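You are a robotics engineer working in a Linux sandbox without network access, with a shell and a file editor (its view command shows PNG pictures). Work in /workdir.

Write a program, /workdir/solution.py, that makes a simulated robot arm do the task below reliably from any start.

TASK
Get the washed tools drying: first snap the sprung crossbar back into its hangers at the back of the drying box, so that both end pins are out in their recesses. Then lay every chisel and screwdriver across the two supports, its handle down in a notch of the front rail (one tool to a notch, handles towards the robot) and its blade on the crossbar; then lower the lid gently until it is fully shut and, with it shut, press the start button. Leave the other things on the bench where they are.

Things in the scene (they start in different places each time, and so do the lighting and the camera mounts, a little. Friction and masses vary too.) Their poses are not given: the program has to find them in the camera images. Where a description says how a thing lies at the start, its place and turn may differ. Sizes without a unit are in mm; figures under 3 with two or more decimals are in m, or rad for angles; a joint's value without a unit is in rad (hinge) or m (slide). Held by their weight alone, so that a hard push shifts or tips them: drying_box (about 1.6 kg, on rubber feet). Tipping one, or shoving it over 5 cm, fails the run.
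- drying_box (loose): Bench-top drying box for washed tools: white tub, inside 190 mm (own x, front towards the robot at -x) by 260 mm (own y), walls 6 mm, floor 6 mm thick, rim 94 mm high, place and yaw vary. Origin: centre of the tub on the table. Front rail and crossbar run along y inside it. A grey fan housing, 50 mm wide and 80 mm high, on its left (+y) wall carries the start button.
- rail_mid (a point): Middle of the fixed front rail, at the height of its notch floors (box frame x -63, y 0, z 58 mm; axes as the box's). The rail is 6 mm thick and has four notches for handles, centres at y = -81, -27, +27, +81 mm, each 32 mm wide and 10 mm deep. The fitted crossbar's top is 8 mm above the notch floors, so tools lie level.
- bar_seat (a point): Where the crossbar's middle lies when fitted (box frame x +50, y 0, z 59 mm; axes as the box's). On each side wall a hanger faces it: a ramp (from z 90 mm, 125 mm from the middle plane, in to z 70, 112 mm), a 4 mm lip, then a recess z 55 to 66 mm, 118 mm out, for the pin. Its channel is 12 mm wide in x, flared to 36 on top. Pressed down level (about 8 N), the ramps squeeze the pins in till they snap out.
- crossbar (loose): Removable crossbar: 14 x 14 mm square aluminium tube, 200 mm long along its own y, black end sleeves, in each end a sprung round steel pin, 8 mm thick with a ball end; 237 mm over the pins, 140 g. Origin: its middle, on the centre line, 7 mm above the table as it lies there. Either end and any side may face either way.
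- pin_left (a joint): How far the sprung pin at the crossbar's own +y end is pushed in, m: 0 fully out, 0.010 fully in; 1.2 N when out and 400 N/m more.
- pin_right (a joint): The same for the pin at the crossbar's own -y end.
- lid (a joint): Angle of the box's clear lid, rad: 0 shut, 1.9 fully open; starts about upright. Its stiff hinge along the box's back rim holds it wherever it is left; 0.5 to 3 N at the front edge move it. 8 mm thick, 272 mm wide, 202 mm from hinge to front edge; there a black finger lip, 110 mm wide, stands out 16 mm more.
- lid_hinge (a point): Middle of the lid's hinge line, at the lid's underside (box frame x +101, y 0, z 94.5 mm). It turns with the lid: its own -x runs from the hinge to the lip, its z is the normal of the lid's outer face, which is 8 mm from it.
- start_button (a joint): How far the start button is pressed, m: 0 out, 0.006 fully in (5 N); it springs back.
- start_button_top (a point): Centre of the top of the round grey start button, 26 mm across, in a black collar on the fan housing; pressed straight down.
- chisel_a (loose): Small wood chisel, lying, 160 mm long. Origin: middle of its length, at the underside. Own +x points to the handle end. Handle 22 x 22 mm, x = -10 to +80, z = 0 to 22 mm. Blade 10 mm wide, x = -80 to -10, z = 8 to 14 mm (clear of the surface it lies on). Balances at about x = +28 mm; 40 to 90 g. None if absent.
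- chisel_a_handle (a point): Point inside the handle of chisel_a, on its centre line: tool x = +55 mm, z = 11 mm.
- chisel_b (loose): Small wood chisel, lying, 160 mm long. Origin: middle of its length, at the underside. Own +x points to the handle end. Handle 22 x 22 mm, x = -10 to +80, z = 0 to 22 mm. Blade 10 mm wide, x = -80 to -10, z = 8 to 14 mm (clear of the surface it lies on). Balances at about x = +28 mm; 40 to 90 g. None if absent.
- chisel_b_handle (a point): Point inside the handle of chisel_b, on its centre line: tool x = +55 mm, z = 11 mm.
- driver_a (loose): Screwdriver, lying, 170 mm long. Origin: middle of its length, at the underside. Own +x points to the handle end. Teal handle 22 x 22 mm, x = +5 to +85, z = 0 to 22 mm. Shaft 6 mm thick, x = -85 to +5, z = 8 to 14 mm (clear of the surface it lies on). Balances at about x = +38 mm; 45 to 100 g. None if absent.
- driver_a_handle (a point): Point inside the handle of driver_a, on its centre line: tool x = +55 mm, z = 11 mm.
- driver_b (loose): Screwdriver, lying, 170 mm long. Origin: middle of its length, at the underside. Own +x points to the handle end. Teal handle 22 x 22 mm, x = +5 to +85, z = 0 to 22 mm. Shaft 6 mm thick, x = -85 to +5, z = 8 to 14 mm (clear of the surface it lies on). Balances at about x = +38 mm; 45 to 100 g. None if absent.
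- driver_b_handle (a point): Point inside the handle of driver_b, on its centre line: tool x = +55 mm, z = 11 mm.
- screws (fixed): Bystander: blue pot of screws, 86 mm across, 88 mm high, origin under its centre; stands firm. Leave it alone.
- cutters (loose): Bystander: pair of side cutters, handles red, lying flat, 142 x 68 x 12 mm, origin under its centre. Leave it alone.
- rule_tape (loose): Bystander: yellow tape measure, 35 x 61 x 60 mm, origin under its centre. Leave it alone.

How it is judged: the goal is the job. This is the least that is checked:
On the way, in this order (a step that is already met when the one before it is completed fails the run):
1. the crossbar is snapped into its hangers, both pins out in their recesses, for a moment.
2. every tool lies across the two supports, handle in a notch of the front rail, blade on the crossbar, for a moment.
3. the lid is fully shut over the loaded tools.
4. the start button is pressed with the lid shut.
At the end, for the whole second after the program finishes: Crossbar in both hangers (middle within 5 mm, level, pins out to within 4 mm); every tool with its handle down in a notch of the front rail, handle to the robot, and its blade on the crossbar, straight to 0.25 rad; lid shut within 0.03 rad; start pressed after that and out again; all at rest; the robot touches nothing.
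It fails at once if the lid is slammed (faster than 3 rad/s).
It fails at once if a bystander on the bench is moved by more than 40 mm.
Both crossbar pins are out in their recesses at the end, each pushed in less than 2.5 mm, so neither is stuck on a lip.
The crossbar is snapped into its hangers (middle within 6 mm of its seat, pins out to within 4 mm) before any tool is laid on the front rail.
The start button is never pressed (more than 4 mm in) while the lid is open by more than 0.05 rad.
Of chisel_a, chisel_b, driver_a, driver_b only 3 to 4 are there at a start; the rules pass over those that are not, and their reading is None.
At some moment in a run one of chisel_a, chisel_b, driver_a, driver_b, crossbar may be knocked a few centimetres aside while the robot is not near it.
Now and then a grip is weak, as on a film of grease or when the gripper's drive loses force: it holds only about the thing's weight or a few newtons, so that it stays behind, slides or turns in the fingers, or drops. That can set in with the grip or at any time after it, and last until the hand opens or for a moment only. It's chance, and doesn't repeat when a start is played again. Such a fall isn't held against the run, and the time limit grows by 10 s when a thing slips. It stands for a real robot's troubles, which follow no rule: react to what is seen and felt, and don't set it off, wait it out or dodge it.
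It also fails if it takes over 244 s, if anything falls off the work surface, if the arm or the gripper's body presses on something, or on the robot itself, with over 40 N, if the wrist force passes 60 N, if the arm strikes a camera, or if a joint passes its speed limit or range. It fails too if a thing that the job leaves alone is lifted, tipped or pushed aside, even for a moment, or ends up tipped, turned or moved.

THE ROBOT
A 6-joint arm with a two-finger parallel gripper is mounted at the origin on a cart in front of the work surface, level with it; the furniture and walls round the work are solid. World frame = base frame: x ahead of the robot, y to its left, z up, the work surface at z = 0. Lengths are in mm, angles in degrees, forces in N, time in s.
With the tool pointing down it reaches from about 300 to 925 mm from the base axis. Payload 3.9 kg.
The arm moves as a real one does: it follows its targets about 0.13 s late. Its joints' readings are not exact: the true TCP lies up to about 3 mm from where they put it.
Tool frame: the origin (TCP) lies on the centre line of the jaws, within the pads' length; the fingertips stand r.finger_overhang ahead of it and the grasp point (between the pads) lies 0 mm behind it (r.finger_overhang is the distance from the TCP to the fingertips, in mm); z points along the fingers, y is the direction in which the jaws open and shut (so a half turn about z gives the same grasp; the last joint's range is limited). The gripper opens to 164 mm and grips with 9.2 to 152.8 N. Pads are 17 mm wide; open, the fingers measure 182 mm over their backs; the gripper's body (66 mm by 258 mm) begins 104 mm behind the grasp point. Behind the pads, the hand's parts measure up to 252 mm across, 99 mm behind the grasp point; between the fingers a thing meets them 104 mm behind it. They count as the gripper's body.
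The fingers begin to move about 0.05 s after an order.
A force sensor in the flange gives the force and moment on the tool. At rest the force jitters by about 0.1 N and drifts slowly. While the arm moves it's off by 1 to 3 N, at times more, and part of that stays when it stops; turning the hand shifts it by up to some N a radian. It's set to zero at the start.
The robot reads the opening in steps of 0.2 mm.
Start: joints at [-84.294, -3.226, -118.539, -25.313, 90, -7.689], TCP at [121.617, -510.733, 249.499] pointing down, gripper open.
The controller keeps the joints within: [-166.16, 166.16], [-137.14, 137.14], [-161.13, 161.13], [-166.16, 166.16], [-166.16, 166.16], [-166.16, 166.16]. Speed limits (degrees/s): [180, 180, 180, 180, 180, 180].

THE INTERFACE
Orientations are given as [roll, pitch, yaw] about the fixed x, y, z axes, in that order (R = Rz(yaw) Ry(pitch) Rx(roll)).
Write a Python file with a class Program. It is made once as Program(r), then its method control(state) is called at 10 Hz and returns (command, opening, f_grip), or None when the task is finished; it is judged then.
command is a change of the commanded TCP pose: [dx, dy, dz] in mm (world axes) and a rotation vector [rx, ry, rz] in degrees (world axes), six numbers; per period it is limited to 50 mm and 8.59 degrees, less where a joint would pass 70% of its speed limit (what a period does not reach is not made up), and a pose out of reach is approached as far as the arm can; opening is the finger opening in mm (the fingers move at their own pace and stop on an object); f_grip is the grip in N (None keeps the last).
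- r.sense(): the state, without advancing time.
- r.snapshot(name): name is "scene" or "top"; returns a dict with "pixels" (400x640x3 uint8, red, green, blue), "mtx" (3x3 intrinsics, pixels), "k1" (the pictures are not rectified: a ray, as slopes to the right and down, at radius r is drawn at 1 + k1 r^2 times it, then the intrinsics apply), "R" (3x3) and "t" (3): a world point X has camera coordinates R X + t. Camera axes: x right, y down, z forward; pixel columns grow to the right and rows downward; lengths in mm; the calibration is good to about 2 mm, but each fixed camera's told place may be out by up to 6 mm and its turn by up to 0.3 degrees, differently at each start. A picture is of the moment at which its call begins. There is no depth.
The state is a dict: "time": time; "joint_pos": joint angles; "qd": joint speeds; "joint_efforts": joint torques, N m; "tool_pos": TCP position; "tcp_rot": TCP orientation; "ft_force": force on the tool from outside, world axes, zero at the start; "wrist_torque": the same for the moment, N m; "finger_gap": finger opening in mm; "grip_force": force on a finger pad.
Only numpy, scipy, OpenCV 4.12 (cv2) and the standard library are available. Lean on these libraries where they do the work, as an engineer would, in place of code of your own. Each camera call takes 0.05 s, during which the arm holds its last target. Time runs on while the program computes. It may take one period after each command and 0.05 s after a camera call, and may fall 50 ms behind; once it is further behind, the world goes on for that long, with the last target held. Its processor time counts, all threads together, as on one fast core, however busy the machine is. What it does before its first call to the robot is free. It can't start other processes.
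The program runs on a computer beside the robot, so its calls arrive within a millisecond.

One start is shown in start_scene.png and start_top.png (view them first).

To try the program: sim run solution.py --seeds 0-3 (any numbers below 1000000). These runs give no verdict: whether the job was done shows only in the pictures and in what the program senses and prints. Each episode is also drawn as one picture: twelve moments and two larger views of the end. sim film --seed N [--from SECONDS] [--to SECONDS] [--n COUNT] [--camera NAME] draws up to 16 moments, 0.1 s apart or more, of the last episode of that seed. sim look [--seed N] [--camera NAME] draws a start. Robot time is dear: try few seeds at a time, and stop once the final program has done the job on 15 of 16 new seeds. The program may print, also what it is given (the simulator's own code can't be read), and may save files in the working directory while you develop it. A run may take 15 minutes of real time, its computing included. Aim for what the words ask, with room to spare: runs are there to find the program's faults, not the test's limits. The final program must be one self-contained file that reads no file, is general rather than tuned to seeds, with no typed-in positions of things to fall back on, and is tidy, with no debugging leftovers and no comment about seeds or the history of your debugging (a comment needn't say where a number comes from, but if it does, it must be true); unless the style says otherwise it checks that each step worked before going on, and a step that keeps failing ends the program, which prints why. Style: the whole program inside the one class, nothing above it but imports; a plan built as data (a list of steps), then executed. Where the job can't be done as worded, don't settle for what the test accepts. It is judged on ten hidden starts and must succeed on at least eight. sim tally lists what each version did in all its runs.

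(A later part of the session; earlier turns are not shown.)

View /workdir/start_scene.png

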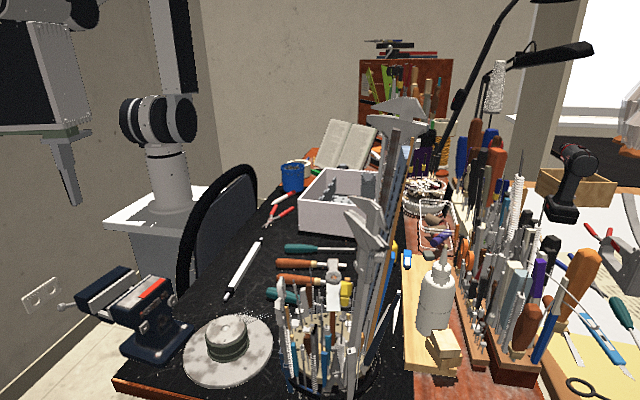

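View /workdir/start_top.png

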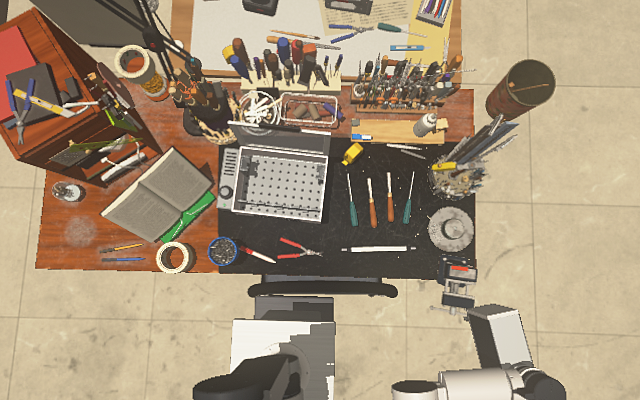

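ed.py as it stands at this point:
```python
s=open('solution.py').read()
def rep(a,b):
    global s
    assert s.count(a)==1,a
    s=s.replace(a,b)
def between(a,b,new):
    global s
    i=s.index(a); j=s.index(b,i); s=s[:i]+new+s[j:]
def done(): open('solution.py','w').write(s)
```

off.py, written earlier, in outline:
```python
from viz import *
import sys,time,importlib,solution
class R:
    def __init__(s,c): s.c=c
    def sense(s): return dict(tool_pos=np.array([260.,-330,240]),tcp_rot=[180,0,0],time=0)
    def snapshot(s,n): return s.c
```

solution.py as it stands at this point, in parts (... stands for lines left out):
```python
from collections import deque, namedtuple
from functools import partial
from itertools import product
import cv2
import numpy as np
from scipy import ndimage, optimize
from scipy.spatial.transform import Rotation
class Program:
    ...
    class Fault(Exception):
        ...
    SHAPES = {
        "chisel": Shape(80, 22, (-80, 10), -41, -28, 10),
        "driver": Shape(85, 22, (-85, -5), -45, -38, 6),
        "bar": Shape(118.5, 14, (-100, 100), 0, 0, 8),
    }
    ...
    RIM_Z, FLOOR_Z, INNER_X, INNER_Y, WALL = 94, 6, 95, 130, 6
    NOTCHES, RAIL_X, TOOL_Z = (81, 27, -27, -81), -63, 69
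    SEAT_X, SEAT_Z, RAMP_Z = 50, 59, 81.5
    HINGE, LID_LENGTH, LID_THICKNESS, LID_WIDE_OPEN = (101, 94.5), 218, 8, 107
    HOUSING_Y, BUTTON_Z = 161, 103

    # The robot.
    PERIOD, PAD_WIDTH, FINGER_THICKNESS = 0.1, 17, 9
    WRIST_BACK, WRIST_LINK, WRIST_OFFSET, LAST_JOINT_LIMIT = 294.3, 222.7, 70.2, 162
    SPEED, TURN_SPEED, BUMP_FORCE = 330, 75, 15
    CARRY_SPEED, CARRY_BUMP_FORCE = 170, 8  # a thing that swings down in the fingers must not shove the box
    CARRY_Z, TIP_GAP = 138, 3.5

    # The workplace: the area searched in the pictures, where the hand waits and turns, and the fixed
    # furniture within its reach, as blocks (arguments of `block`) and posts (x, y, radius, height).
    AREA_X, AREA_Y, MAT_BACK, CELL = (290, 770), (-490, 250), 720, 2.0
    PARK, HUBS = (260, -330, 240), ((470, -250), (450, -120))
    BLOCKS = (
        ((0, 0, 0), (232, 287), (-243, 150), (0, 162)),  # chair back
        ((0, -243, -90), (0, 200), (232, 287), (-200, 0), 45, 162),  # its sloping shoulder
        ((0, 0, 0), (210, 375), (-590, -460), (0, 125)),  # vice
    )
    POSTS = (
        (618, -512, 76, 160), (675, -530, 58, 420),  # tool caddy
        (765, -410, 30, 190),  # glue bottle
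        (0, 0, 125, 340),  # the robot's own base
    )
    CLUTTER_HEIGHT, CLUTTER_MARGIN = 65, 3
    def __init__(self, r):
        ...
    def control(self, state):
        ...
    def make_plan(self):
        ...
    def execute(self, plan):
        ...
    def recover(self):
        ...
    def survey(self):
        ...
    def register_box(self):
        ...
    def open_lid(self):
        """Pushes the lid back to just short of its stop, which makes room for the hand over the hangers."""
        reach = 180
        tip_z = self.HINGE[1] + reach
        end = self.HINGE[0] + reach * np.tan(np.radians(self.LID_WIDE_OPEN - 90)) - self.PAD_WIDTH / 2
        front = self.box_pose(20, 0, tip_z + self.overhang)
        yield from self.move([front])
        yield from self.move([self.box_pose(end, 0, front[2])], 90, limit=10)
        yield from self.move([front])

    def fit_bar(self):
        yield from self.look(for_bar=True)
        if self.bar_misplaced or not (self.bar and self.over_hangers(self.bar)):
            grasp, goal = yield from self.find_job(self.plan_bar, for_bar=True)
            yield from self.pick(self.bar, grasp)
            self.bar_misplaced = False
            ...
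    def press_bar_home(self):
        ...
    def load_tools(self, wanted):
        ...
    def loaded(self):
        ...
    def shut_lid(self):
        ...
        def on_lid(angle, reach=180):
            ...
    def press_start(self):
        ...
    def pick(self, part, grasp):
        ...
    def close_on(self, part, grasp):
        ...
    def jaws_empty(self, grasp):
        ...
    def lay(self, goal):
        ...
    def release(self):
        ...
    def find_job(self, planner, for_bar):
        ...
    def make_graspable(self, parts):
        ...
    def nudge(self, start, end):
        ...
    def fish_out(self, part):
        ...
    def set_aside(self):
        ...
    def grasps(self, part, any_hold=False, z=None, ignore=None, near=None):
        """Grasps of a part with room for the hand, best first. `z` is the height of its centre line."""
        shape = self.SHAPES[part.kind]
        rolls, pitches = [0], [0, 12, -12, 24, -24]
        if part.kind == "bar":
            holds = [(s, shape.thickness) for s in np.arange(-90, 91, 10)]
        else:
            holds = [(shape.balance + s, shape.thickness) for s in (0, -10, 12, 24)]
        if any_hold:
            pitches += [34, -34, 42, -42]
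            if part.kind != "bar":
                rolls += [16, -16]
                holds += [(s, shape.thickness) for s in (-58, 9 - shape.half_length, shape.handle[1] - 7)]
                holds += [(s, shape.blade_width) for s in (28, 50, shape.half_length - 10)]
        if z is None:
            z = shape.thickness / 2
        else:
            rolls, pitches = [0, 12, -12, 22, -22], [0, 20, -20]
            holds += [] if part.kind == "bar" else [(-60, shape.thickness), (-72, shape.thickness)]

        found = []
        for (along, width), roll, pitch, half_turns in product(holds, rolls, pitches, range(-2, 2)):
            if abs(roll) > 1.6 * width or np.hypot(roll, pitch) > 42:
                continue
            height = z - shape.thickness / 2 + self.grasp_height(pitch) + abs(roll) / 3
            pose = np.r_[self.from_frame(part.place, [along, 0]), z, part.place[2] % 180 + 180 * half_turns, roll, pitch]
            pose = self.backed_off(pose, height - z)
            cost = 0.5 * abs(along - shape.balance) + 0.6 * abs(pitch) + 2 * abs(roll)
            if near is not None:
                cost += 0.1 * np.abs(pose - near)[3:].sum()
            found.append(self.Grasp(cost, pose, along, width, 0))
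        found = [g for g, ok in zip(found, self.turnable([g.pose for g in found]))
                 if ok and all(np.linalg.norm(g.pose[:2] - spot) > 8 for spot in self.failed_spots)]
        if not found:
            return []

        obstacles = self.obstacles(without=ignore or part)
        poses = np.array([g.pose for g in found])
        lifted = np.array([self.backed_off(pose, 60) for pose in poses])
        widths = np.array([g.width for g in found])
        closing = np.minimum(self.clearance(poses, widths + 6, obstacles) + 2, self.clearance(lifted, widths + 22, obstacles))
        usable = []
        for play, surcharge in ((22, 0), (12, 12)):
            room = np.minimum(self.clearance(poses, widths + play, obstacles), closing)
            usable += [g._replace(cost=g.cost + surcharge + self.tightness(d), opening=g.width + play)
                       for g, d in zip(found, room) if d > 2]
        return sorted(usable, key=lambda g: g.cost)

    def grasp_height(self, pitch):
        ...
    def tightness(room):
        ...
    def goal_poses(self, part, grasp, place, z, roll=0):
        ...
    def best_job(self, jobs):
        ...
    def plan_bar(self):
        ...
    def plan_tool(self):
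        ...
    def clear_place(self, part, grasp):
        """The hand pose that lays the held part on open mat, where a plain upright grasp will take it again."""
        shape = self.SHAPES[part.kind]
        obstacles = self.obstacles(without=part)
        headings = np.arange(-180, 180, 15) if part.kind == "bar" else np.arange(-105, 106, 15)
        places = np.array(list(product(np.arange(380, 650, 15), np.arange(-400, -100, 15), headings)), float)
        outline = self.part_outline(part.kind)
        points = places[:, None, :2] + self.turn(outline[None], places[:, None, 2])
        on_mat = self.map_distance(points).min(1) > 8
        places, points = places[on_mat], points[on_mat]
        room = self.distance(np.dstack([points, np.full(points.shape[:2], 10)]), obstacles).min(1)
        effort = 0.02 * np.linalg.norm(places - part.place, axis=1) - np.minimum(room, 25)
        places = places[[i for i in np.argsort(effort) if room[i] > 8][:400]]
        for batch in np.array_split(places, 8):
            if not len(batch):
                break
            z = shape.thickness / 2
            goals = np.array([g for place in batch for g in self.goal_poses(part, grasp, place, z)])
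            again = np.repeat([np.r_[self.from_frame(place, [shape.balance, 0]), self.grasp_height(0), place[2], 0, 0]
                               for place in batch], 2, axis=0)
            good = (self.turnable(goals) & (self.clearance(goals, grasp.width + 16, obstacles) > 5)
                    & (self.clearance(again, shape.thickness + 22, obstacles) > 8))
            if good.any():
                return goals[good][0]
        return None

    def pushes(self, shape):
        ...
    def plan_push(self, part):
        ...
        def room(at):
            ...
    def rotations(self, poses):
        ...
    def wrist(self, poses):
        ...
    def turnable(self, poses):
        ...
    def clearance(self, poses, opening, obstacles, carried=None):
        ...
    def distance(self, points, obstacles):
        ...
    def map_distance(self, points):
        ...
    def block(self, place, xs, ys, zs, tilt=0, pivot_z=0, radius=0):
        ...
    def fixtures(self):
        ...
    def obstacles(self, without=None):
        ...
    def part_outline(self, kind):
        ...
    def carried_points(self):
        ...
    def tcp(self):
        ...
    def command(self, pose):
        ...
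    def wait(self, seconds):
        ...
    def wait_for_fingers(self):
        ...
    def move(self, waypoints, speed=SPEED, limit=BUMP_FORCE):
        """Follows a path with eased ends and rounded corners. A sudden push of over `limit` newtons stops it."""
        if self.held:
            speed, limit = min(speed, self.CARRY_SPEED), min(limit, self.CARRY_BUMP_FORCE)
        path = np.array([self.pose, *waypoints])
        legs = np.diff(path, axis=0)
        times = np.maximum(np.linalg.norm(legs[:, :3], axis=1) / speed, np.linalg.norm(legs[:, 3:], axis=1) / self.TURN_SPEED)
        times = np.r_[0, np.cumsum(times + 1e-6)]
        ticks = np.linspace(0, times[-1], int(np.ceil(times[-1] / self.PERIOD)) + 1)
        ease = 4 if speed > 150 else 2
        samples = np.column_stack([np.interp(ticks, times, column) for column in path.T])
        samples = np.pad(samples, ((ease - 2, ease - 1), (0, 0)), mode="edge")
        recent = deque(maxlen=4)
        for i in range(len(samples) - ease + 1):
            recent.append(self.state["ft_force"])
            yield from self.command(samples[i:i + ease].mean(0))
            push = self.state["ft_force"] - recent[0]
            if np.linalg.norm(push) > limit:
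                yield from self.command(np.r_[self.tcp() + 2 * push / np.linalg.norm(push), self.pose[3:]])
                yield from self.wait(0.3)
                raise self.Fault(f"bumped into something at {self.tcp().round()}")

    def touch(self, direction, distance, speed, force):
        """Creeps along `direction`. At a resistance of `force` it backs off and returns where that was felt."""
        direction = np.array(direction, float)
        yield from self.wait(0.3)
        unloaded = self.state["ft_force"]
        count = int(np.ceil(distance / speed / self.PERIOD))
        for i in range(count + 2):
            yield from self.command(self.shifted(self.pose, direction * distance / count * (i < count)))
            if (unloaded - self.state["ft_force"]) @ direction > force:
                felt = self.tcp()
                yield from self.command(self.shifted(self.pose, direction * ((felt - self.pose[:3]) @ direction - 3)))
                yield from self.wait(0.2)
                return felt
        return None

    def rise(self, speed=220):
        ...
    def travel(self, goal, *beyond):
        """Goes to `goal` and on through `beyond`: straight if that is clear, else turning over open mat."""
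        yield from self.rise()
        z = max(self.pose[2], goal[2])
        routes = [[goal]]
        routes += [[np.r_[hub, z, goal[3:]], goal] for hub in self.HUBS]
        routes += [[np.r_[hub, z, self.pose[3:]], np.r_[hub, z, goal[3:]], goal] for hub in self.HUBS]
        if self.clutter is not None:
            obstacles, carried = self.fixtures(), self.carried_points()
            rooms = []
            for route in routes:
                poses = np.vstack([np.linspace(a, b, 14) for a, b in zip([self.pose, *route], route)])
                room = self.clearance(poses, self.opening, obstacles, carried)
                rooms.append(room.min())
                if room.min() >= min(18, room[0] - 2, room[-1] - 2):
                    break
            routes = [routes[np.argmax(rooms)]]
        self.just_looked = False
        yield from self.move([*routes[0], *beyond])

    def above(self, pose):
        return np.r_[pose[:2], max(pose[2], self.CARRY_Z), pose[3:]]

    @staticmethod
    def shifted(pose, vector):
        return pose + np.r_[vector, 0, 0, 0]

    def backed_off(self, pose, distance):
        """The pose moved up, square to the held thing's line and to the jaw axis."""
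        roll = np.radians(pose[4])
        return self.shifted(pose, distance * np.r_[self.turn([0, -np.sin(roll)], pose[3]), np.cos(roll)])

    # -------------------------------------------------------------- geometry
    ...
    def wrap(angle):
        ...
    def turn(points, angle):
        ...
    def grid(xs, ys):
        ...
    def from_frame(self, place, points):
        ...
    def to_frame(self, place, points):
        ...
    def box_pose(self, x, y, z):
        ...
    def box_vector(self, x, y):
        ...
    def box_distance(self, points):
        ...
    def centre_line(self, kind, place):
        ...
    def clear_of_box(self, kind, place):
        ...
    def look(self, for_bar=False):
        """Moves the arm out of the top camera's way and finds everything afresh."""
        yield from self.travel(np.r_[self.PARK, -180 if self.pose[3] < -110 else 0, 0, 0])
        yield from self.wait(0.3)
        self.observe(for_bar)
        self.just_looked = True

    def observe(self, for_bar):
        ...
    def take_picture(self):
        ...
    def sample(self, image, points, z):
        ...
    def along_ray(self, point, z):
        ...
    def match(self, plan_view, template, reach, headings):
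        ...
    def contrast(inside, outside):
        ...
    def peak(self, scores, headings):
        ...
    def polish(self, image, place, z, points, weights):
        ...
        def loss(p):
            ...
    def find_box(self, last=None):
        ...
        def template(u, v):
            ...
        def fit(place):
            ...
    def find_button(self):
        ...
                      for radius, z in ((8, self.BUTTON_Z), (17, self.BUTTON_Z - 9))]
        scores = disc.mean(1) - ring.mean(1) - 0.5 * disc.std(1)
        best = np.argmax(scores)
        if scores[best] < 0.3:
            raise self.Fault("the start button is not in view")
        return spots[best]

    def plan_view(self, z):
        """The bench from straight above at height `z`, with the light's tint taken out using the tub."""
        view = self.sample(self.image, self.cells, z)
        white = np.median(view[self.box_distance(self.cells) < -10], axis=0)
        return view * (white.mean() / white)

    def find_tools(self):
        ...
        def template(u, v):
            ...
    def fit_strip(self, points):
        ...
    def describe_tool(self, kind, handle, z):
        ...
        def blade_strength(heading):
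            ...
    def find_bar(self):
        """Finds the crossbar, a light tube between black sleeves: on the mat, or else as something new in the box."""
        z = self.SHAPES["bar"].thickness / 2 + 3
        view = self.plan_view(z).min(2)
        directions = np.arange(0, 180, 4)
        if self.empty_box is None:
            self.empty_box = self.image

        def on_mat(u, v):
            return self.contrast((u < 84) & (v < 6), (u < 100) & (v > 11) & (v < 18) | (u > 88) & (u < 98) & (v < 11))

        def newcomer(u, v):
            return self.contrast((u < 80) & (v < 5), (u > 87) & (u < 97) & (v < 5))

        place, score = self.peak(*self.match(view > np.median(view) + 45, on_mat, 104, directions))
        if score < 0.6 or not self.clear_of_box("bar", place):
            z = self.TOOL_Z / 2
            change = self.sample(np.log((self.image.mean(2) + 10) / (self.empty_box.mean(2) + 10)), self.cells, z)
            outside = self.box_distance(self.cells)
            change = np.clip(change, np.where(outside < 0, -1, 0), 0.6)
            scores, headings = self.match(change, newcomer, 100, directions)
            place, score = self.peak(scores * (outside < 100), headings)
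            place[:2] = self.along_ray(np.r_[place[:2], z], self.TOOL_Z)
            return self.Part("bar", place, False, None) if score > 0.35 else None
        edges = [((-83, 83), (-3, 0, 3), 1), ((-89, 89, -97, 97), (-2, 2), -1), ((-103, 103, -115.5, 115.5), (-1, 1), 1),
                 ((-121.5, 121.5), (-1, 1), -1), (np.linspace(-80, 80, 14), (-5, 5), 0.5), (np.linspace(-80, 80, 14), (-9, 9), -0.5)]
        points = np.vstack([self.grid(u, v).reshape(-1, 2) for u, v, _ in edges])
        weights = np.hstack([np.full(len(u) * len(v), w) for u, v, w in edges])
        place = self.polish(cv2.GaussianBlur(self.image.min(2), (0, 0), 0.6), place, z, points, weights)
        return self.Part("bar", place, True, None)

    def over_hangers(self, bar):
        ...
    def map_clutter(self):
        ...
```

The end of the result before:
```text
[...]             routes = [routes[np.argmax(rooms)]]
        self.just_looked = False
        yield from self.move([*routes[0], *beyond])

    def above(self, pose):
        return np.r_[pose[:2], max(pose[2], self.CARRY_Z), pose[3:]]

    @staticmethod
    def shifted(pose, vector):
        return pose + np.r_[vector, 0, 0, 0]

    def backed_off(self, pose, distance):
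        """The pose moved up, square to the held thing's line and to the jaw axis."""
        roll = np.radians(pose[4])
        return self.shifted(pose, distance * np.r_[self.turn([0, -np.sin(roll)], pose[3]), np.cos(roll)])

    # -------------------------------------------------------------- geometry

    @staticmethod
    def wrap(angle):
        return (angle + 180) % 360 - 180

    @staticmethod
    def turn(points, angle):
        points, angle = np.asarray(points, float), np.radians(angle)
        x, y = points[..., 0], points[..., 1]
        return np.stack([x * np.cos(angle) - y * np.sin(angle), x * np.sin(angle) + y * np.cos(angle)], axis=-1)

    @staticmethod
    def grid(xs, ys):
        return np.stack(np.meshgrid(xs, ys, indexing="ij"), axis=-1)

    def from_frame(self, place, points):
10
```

```bash
cd /workdir; python3 - <<'E'
from ed import *
rep('''        yield from self.move([front])

    def fit_bar(self):
        yield from self.look(for_bar=True)
''','''        yield from self.move([front])
        yield from self.look(for_bar=True)
        if self.find_lid_angle() < self.LID_WIDE_OPEN - 7:
            raise self.Fault("the lid did not stay open")

    def fit_bar(self):
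        if not self.just_looked:
            yield from self.look(for_bar=True)
''')
rep('''        front = self.box_pose(20, 0, tip_z + self.overhang)
        yield from self.move([front])
''','''        front = self.box_pose(20, 0, tip_z + self.overhang)
        yield from self.travel(self.box_pose(-60, 0, front[2]))
        yield from self.move([front])
''')
rep('''    def plan_view(self, z):''','''    def find_lid_angle(self):
        """The angle of the standing lid at which its front edge looks light at the sides and black at the lip."""
        def shade(angle, reach, ys):
            x, z = self.turn([-reach, self.LID_THICKNESS / 2], -angle) + self.HINGE
            return np.log(self.sample(self.image, self.from_frame(self.box, self.grid([x], ys)), z).mean(2) + 10).mean()

        sides, lip = np.r_[-130:-65:5, 70:135:5], np.r_[-45:50:5]
        edge = self.LID_LENGTH - 16
        return max(np.arange(70, 112), key=lambda a: shade(a, edge, sides) - shade(a, edge + 10, lip))

    def plan_view(self, z):''')
rep('''        yield from self.move([*routes[0], *beyond])
''','''        yield from self.move([*routes[0], *beyond])
        yield from self.settle()

    def settle(self):
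        """Lets the arm catch up, and makes up any motion that the controller cut short."""
        for _ in range(6):
            yield from self.wait(0.3)
            actual = Rotation.from_euler("xyz", self.state["tcp_rot"], degrees=True)
            offset = self.pose[:3] - self.tcp()
            turn = (self.rotations(self.pose)[0] * actual.inv()).as_rotvec(degrees=True)
            if np.linalg.norm(offset) < 3 and np.linalg.norm(turn) < 1:
                return
            yield np.r_[offset, turn], self.opening, self.grip
        raise self.Fault("the arm did not reach its target")
''')
rep("        yield from self.wait(0.3)\n        self.observe(for_bar)","        self.observe(for_bar)")
rep("effort = 0.02 * np.linalg.norm(places - part.place, axis=1)","effort = np.linalg.norm((places - part.place) * [0.02, 0.02, 0.05], axis=1)")
rep("330, 75, 15","310, 70, 15")
done()
E
awk 'length>120 {print NR": "$0}' solution.py
python3 - <<'E'
from off import *
import glob
o=[]
for f in sorted(glob.glob('logs/*.pkl')):
    t,c,sh,b,sc=pickle.load(open(f,'rb'))[1][0]
    p=solution.Program(R(c)); p.camera_shift=sh; p.box=b; p.take_picture(); o.append(int(p.find_lid_angle()))
print(o); o=[]
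for n in [*range(12),*range(100,160)]:
    p=solution.Program(R(load(n)['top'])); p.take_picture(); p.box=p.find_box(); o.append(int(p.find_lid_angle()))
print(o)
E
```

```text
401:             pose = np.r_[self.from_frame(part.place, [along, 0]), z, part.place[2] % 180 + 180 * half_turns, roll, pitch]
416:         closing = np.minimum(self.clearance(poses, widths + 6, obstacles) + 2, self.clearance(lifted, widths + 22, obstacles))
514:                 yield (sign * (contact - gap), across), (sign * (contact + distance), across), np.r_[sign * distance, 0, 0]
588:         return np.min([self.distance(hand, obstacles).min(1), self.distance(wrist, obstacles).min(1) - 52, over_tub.min(1)], axis=0)
631:                 for span, half in ((shape.handle, shape.thickness / 2), ((-shape.half_length, shape.half_length), shape.blade_width / 2)):
682:         times = np.maximum(np.linalg.norm(legs[:, :3], axis=1) / speed, np.linalg.norm(legs[:, 3:], axis=1) / self.TURN_SPEED)
923:         in_play = (self.to_frame(self.box, self.cells)[..., 1] < self.INNER_Y + 15) & (self.cells[..., 0] < self.MAT_BACK)
957:             return np.mean(np.clip(middle - (left + right) / 2, -60, 60) + np.clip(middle - np.maximum(left, right), 0, 60))
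999:         edges = [((-83, 83), (-3, 0, 3), 1), ((-89, 89, -97, 97), (-2, 2), -1), ((-103, 103, -115.5, 115.5), (-1, 1), 1),
1000:                  ((-121.5, 121.5), (-1, 1), -1), (np.linspace(-80, 80, 14), (-5, 5), 0.5), (np.linspace(-80, 80, 14), (-9, 9), -0.5)]
[106, 105, 105, 106, 105, 106, 105, 106, 105, 106, 106]
[92, 98, 93, 97, 94, 90, 88, 86, 99, 97, 89, 83, 90, 93, 89, 94, 91, 92, 93, 97, 88, 99, 98, 87, 91, 86, 88, 89, 97, 86, 92, 88, 86, 100, 97, 86, 101, 89, 88, 99, 94, 87, 105, 98, 93, 89, 88, 93, 97, 87, 97, 98, 94, 103, 92, 89, 86, 86, 103, 97, 100, 92, 101, 98, 96, 89, 85, 92, 84, 87, 86, 88]
```

```bash
cd /workdir; python3 - <<'E'
from ed import *
rep("            pose = np.r_[self.from_frame(part.place, [along, 0]), z, part.place[2] % 180 + 180 * half_turns, roll, pitch]\n            pose = self.backed_off(pose, height - z)\n",
"            yaw = part.place[2] % 180 + 180 * half_turns\n            pose = self.backed_off(np.r_[self.from_frame(part.place, [along, 0]), z, yaw, roll, pitch], height - z)\n")
rep("        closing = np.minimum(self.clearance(poses, widths + 6, obstacles) + 2, self.clearance(lifted, widths + 22, obstacles))\n",
"        closing = self.clearance(poses, widths + 6, obstacles) + 2\n        approach = self.clearance(lifted, widths + 22, obstacles)\n")
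rep("room = np.minimum(self.clearance(poses, widths + play, obstacles), closing)","room = np.min([self.clearance(poses, widths + play, obstacles), closing, approach], axis=0)")
rep("                yield (sign * (contact - gap), across), (sign * (contact + distance), across), np.r_[sign * distance, 0, 0]\n",
"                start, stop = sign * (contact - gap), sign * (contact + distance)\n                yield (start, across), (stop, across), np.r_[sign * distance, 0, 0]\n")
rep("        return np.min([self.distance(hand, obstacles).min(1), self.distance(wrist, obstacles).min(1) - 52, over_tub.min(1)], axis=0)",
"        wrist_room = self.distance(wrist, obstacles) - self.WRIST_RADIUS\n        return np.hstack([self.distance(hand, obstacles), wrist_room, over_tub]).min(1)")
rep("    WRIST_BACK, WRIST_LINK, WRIST_OFFSET, LAST_JOINT_LIMIT = 294.3, 222.7, 70.2, 162","    WRIST_BACK, WRIST_LINK, WRIST_OFFSET, WRIST_RADIUS, LAST_JOINT_LIMIT = 294.3, 222.7, 70.2, 52, 162")
rep("                for span, half in ((shape.handle, shape.thickness / 2), ((-shape.half_length, shape.half_length), shape.blade_width / 2)):",
"                whole = -shape.half_length, shape.half_length\n                for span, half in ((shape.handle, shape.thickness / 2), (whole, shape.blade_width / 2)):")
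rep("/ speed, np.linalg.norm(legs[:, 3:], axis=1) / self.TURN_SPEED)","/ speed,\n                           np.linalg.norm(legs[:, 3:], axis=1) / self.TURN_SPEED)")
rep("        in_play = (self.to_frame(self.box, self.cells)[..., 1] < self.INNER_Y + 15) & (self.cells[..., 0] < self.MAT_BACK)",
"        # The bare bench, left of the box and behind the mat, has the colour of a chisel's handle.\n        in_play = self.to_frame(self.box, self.cells)[..., 1] < self.INNER_Y + 15\n        in_play &= self.cells[..., 0] < self.MAT_BACK")
rep("            return np.mean(np.clip(middle - (left + right) / 2, -60, 60) + np.clip(middle - np.maximum(left, right), 0, 60))",
"            over_both = np.clip(middle - np.maximum(left, right), 0, 60)\n            return np.mean(np.clip(middle - (left + right) / 2, -60, 60) + over_both)")
between("        edges = [((-83","        points = np.vstack([self.grid(u, v)",'''        tube = np.linspace(-80, 80, 14)
        # Points (along, across, weight) just inside and just outside the edges of the tube and the pins.
        edges = [((-83, 83), (-3, 0, 3), 1), ((-89, 89, -97, 97), (-2, 2), -1),
                 ((-103, 103, -115.5, 115.5), (-1, 1), 1), ((-121.5, 121.5), (-1, 1), -1),
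                 (tube, (-5, 5), 0.5), (tube, (-9, 9), -0.5)]
''')
done()
E
awk 'length>120 {print NR": "$0}' solution.py; sed -n '/def look/,$p' solution.py; sim run solution.py --seeds 1000-1003
```

```text
    def look(self, for_bar=False):
        """Moves the arm out of the top camera's way and finds everything afresh."""
        yield from self.travel(np.r_[self.PARK, -180 if self.pose[3] < -110 else 0, 0, 0])
        self.observe(for_bar)
        self.just_looked = True

    def observe(self, for_bar):
        self.take_picture()
        self.box = self.find_box(self.box)
        self.tools = self.find_tools()
        self.tool_count = max(self.tool_count, min(len(self.tools), len(self.NOTCHES)))
        seat = np.r_[self.from_frame(self.box, [self.SEAT_X, 0]), self.box[2] + 90]
        self.bar = self.find_bar() if for_bar else self.Part("bar", seat, False, None)
        self.clutter = self.map_clutter()

    def take_picture(self):
        self.camera = self.r.snapshot("top")
        self.image = self.camera["pixels"].astype(np.float32)

    def sample(self, image, points, z):
        """The image's values at a 2-D array of bench points (x, y) at height `z`."""
        world = np.dstack([points - self.camera_shift, np.full(points.shape[:2], z)])
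        ray = world @ self.camera["R"].T + self.camera["t"]
        slope = ray[..., :2] / ray[..., 2:]
        slope *= 1 + self.camera["k1"] * (slope ** 2).sum(-1, keepdims=True)
        pixel = slope @ self.camera["mtx"][:2, :2].T + self.camera["mtx"][:2, 2]
        return cv2.remap(image, np.float32(pixel), None, cv2.INTER_LINEAR)

    def along_ray(self, point, z):
        """Where the camera's ray through `point` is at height `z`."""
        eye = -self.camera["R"].T @ self.camera["t"] + np.r_[self.camera_shift, 0]
        return (eye + (point - eye) * (z - eye[2]) / (point[2] - eye[2]))[:2]

    def match(self, plan_view, template, reach, headings):
        """Best score and heading at every cell for `template`, a function of distances along and across."""
        steps = np.arange(-reach, reach + 1, self.CELL)
        scores = []
        for heading in headings:
            kernel = template(*np.moveaxis(np.abs(self.turn(self.grid(steps, steps), -heading)), -1, 0))
            scores.append(cv2.filter2D(np.float32(plan_view), -1, np.float32(kernel), borderType=cv2.BORDER_REPLICATE))
        return np.max(scores, axis=0), np.array(headings)[np.argmax(scores, axis=0)]

    @staticmethod
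    def contrast(inside, outside):
        return inside / inside.sum() - outside / outside.sum()

    def peak(self, scores, headings):
        cell = np.unravel_index(np.argmax(scores), scores.shape)
        return np.r_[self.cells[cell], headings[cell]], scores[cell]

    def polish(self, image, place, z, points, weights):
        """Refines a place so that the weighted brightness at a pattern of points is greatest."""
        def loss(p):
            return -self.sample(image, self.from_frame(p, points)[None], z)[0] @ weights

        simplex = place + np.vstack([np.zeros(3), np.diag([2, 2, 1])])
        return optimize.minimize(loss, place, method="Nelder-Mead",
                                 options={"initial_simplex": simplex, "xatol": 0.05, "fatol": np.inf}).x

    def find_box(self, last=None):
        """Fits the tub's rim, a thin bright rectangle; `last` is where it was before."""
        grey = self.image.min(2)
        x, y = self.INNER_X + self.WALL / 2, self.INNER_Y + self.WALL / 2
        run = np.linspace(-1, 1, 70)
        rim = np.vstack([self.grid([-x, x], y * run).reshape(-1, 2), self.grid(x * run, [-y, y]).reshape(-1, 2)])
        ridge = np.minimum(cv2.morphologyEx(grey, cv2.MORPH_TOPHAT, np.ones((5, 5))), 80)

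        def template(u, v):
            off = np.abs(np.maximum(u - x, v - y))
            return self.contrast(off < 4, (off > 6) & (off < 12))

        def fit(place):
            place = self.polish(cv2.GaussianBlur(grey, (0, 0), 0.6), place, self.RIM_Z, rim, np.ones(len(rim)))
            return place, np.mean(self.sample(ridge, self.from_frame(place, rim)[None], self.RIM_Z) > 20)

        place, support = (None, 0) if last is None else fit(last)
        if support < 0.75:
            view = self.sample(ridge, self.cells, self.RIM_Z)
            place, support = fit(self.peak(*self.match(view, template, 176, np.arange(-30, 31, 2)))[0])
        if support < 0.6:
            raise self.Fault("the box is not in view")
        return place

    def find_button(self):
        """Box-frame position of the button: a light disc in a dark ring on the fan housing."""
        angles = np.arange(0, 360, 15)
        spots = np.c_[np.arange(-80, 80, 0.5), np.full(320, self.HOUSING_Y)]
        shade = np.log(self.image.mean(2) + 10)
        disc, ring = [self.sample(shade, self.from_frame(self.box, spots[:, None] + self.turn([radius, 0], angles)), z)
                      for radius, z in ((8, self.BUTTON_Z), (17, self.BUTTON_Z - 9))]
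        scores = disc.mean(1) - ring.mean(1) - 0.5 * disc.std(1)
        best = np.argmax(scores)
        if scores[best] < 0.3:
            raise self.Fault("the start button is not in view")
        return spots[best]

    def find_lid_angle(self):
        """The angle of the standing lid at which its front edge looks light at the sides and black at the lip."""
        def shade(angle, reach, ys):
            x, z = self.turn([-reach, self.LID_THICKNESS / 2], -angle) + self.HINGE
            return np.log(self.sample(self.image, self.from_frame(self.box, self.grid([x], ys)), z).mean(2) + 10).mean()

        sides, lip = np.r_[-130:-65:5, 70:135:5], np.r_[-45:50:5]
        edge = self.LID_LENGTH - 16
        return max(np.arange(70, 112), key=lambda a: shade(a, edge, sides) - shade(a, edge + 10, lip))

    def plan_view(self, z):
        """The bench from straight above at height `z`, with the light's tint taken out using the tub."""
        view = self.sample(self.image, self.cells, z)
        white = np.median(view[self.box_distance(self.cells) < -10], axis=0)
        return view * (white.mean() / white)

    def find_tools(self):
        """Finds the handles by their colour, and each tool's direction by its blade."""
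        z = self.SHAPES["chisel"].thickness / 2
        red, green, blue = np.moveaxis(self.plan_view(z), -1, 0)
        masks = {"driver": (green - red > 0.17 * green + 4) & (np.abs(green - blue) < 0.25 * green),
                 "chisel": (red > 1.35 * green + 4) & (green - blue > 0.25 * (red - green) + 4)}

        # The bare bench, left of the box and behind the mat, has the colour of a chisel's handle.
        in_play = self.to_frame(self.box, self.cells)[..., 1] < self.INNER_Y + 15
        in_play &= self.cells[..., 0] < self.MAT_BACK

        def template(u, v):
            return self.contrast((u < 38) & (v < 9), (u < 38) & (v > 14) & (v < 20) | (u > 44) & (u < 52) & (v < 12))

        tools = []
        for kind, mask in masks.items():
            mask = cv2.morphologyEx(np.uint8(mask & in_play), cv2.MORPH_OPEN, np.ones((3, 3))) > 0
            scores, headings = self.match(mask, template, 54, np.arange(0, 180, 12))
            for _ in range(2):
                place, score = self.peak(scores, headings)
                if score < 0.55:
                    break
                for _ in range(2):
                    along, across = np.moveaxis(self.to_frame(place, self.cells), -1, 0)
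                    place = self.fit_strip(self.cells[mask & (np.abs(along) < 48) & (np.abs(across) < 13)])
                scores[(np.abs(along) < 60) & (np.abs(across) < 16)] = 0
                tools.append(self.describe_tool(kind, place, z))
        return tools

    def fit_strip(self, points):
        dx, dy, x, y = cv2.fitLine(np.float32(points), cv2.DIST_L2, 0, 0.01, 0.01).ravel()
        place = np.array([x, y, np.degrees(np.arctan2(dy, dx))])
        middle = np.percentile(self.to_frame(place, points)[:, 0], [1, 99]).mean()
        return np.r_[self.from_frame(place, [middle, 0]), place[2]]

    def describe_tool(self, kind, handle, z):
        """Completes a handle seen in the plane at height `z` to a tool on the mat, in a notch, or astray."""
        shape = self.SHAPES[kind]
        grey = self.image.min(2)
        blade = self.grid(np.linspace(shape.handle[1] + 6, shape.half_length - 4, 20) - shape.colour_mid, [-10, 0, 10])

        def blade_strength(heading):
            left, middle, right = self.sample(grey, self.from_frame(np.r_[handle[:2], heading], blade), z).T
            over_both = np.clip(middle - np.maximum(left, right), 0, 60)
            return np.mean(np.clip(middle - (left + right) / 2, -60, 60) + over_both)

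        heading = max(handle[2] + np.add.outer([0, 180], np.arange(-4, 4.1, 1)).ravel(), key=blade_strength)
        place = np.r_[handle[:2] - self.turn([shape.colour_mid, 0], heading), self.wrap(heading)]
        if self.clear_of_box(kind, place):
            return self.Part(kind, place, True, None)

        raised = self.along_ray(np.r_[handle[:2], z], self.TOOL_Z)
        x, y = self.to_frame(self.box, raised)
        skew = self.wrap(2 * (handle[2] - self.box[2])) / 2
        at_rail = y + np.tan(np.radians(skew)) * (self.RAIL_X - x)
        notch = min(self.NOTCHES, key=lambda n: abs(n - at_rail))
        seated = -14 < x - shape.colour_mid < 12 and abs(at_rail - notch) < 6.5 and abs(skew) < 10
        if seated:
            heading = self.box[2] + skew
        place = np.r_[raised - self.turn([shape.colour_mid, 0], heading), self.wrap(heading)]
        return self.Part(kind, place, False, notch if seated else None)

    def find_bar(self):
        """Finds the crossbar, a light tube between black sleeves: on the mat, or else as something new in the box."""
        z = self.SHAPES["bar"].thickness / 2 + 3
        view = self.plan_view(z).min(2)
        directions = np.arange(0, 180, 4)
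        if self.empty_box is None:
            self.empty_box = self.image

        def on_mat(u, v):
            return self.contrast((u < 84) & (v < 6), (u < 100) & (v > 11) & (v < 18) | (u > 88) & (u < 98) & (v < 11))

        def newcomer(u, v):
            return self.contrast((u < 80) & (v < 5), (u > 87) & (u < 97) & (v < 5))

        place, score = self.peak(*self.match(view > np.median(view) + 45, on_mat, 104, directions))
        if score < 0.6 or not self.clear_of_box("bar", place):
            z = self.TOOL_Z / 2
            change = self.sample(np.log((self.image.mean(2) + 10) / (self.empty_box.mean(2) + 10)), self.cells, z)
            outside = self.box_distance(self.cells)
            change = np.clip(change, np.where(outside < 0, -1, 0), 0.6)
            scores, headings = self.match(change, newcomer, 100, directions)
            place, score = self.peak(scores * (outside < 100), headings)
            place[:2] = self.along_ray(np.r_[place[:2], z], self.TOOL_Z)
            return self.Part("bar", place, False, None) if score > 0.35 else None
        tube = np.linspace(-80, 80, 14)
        # Points (along, across, weight) just inside and just outside the edges of the tube and the pins.
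        edges = [((-83, 83), (-3, 0, 3), 1), ((-89, 89, -97, 97), (-2, 2), -1),
                 ((-103, 103, -115.5, 115.5), (-1, 1), 1), ((-121.5, 121.5), (-1, 1), -1),
                 (tube, (-5, 5), 0.5), (tube, (-9, 9), -0.5)]
        points = np.vstack([self.grid(u, v).reshape(-1, 2) for u, v, _ in edges])
        weights = np.hstack([np.full(len(u) * len(v), w) for u, v, w in edges])
        place = self.polish(cv2.GaussianBlur(self.image.min(2), (0, 0), 0.6), place, z, points, weights)
        return self.Part("bar", place, True, None)

    def over_hangers(self, bar):
        x, y = self.to_frame(self.box, bar.place[:2])
        return abs(x - self.SEAT_X) < 12 and abs(y) < 10 and abs(self.wrap(2 * (bar.place[2] - self.box[2] - 90))) < 14

    def map_clutter(self):
        """Distance from each cell to anything on the mat but the box, the tools and the crossbar."""
        view = self.plan_view(5)
        light, dark = view.max(2), view.min(2)
        thing = (light > np.median(light) + 55) | (light - dark > 45)
        thing[[0, -1]] = thing[:, [0, -1]] = True
        for z in (5, self.RIM_Z):
            origin = self.along_ray(np.r_[self.box[:2], 5], z)
            stretch = np.linalg.norm(self.along_ray(np.r_[self.box[:2] + [1, 0], 5], z) - origin)
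            thing &= self.box_distance(origin + stretch * (self.cells - self.box[:2])) > 6
        for part in [*self.tools, self.bar]:
            if part is not None:
                along, across = np.moveaxis(np.abs(self.to_frame(part.place, self.cells)), -1, 0)
                thing &= (along > self.SHAPES[part.kind].half_length + 8) | (across > 16)
        labels, _ = ndimage.label(thing, np.ones((3, 3)))
        thing &= np.bincount(labels.ravel())[labels] > 20
        return np.maximum(ndimage.distance_transform_edt(~thing) * self.CELL - self.CLUTTER_MARGIN, 0)
seed 1000: ran (135.08 s, 2.58 s of it while the program computed)
  peaks (forces smoothed over 0.04 s; joint_speed as a share of its limit): {'wrist_N': 16.85, 'joint_speed': 0.44}
  printed:
    Finished after 134 s.
seed 1001: ran (106.81 s, 1.71 s of it while the program computed)
  peaks (forces smoothed over 0.04 s; joint_speed as a share of its limit): {'wrist_N': 14.76, 'joint_speed': 0.57}
  printed:
    Finished after 106 s.
seed 1002: ran (132.36 s, 2.56 s of it while the program computed)
  peaks (forces smoothed over 0.04 s; joint_speed as a share of its limit): {'wrist_N': 17.9, 'joint_speed': 0.46}
  printed:
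    Finished after 131 s.
seed 1003: ran (134.02 s, 2.52 s of it while the program computed)
  peaks (forces smoothed over 0.04 s; joint_speed as a share of its limit): {'wrist_N': 17.5, 'joint_speed': 0.5}
  printed:
    Finished after 133 s.
seed 1000 drawn, picture: /workdir/pics/film_33_1000.png
seed 1001 drawn, picture: /workdir/pics/film_33_1001.png
seed 1002 drawn, picture: /workdir/pics/film_33_1002.png
seed 1003 drawn, picture: /workdir/pics/film_33_1003.png
4 run
```

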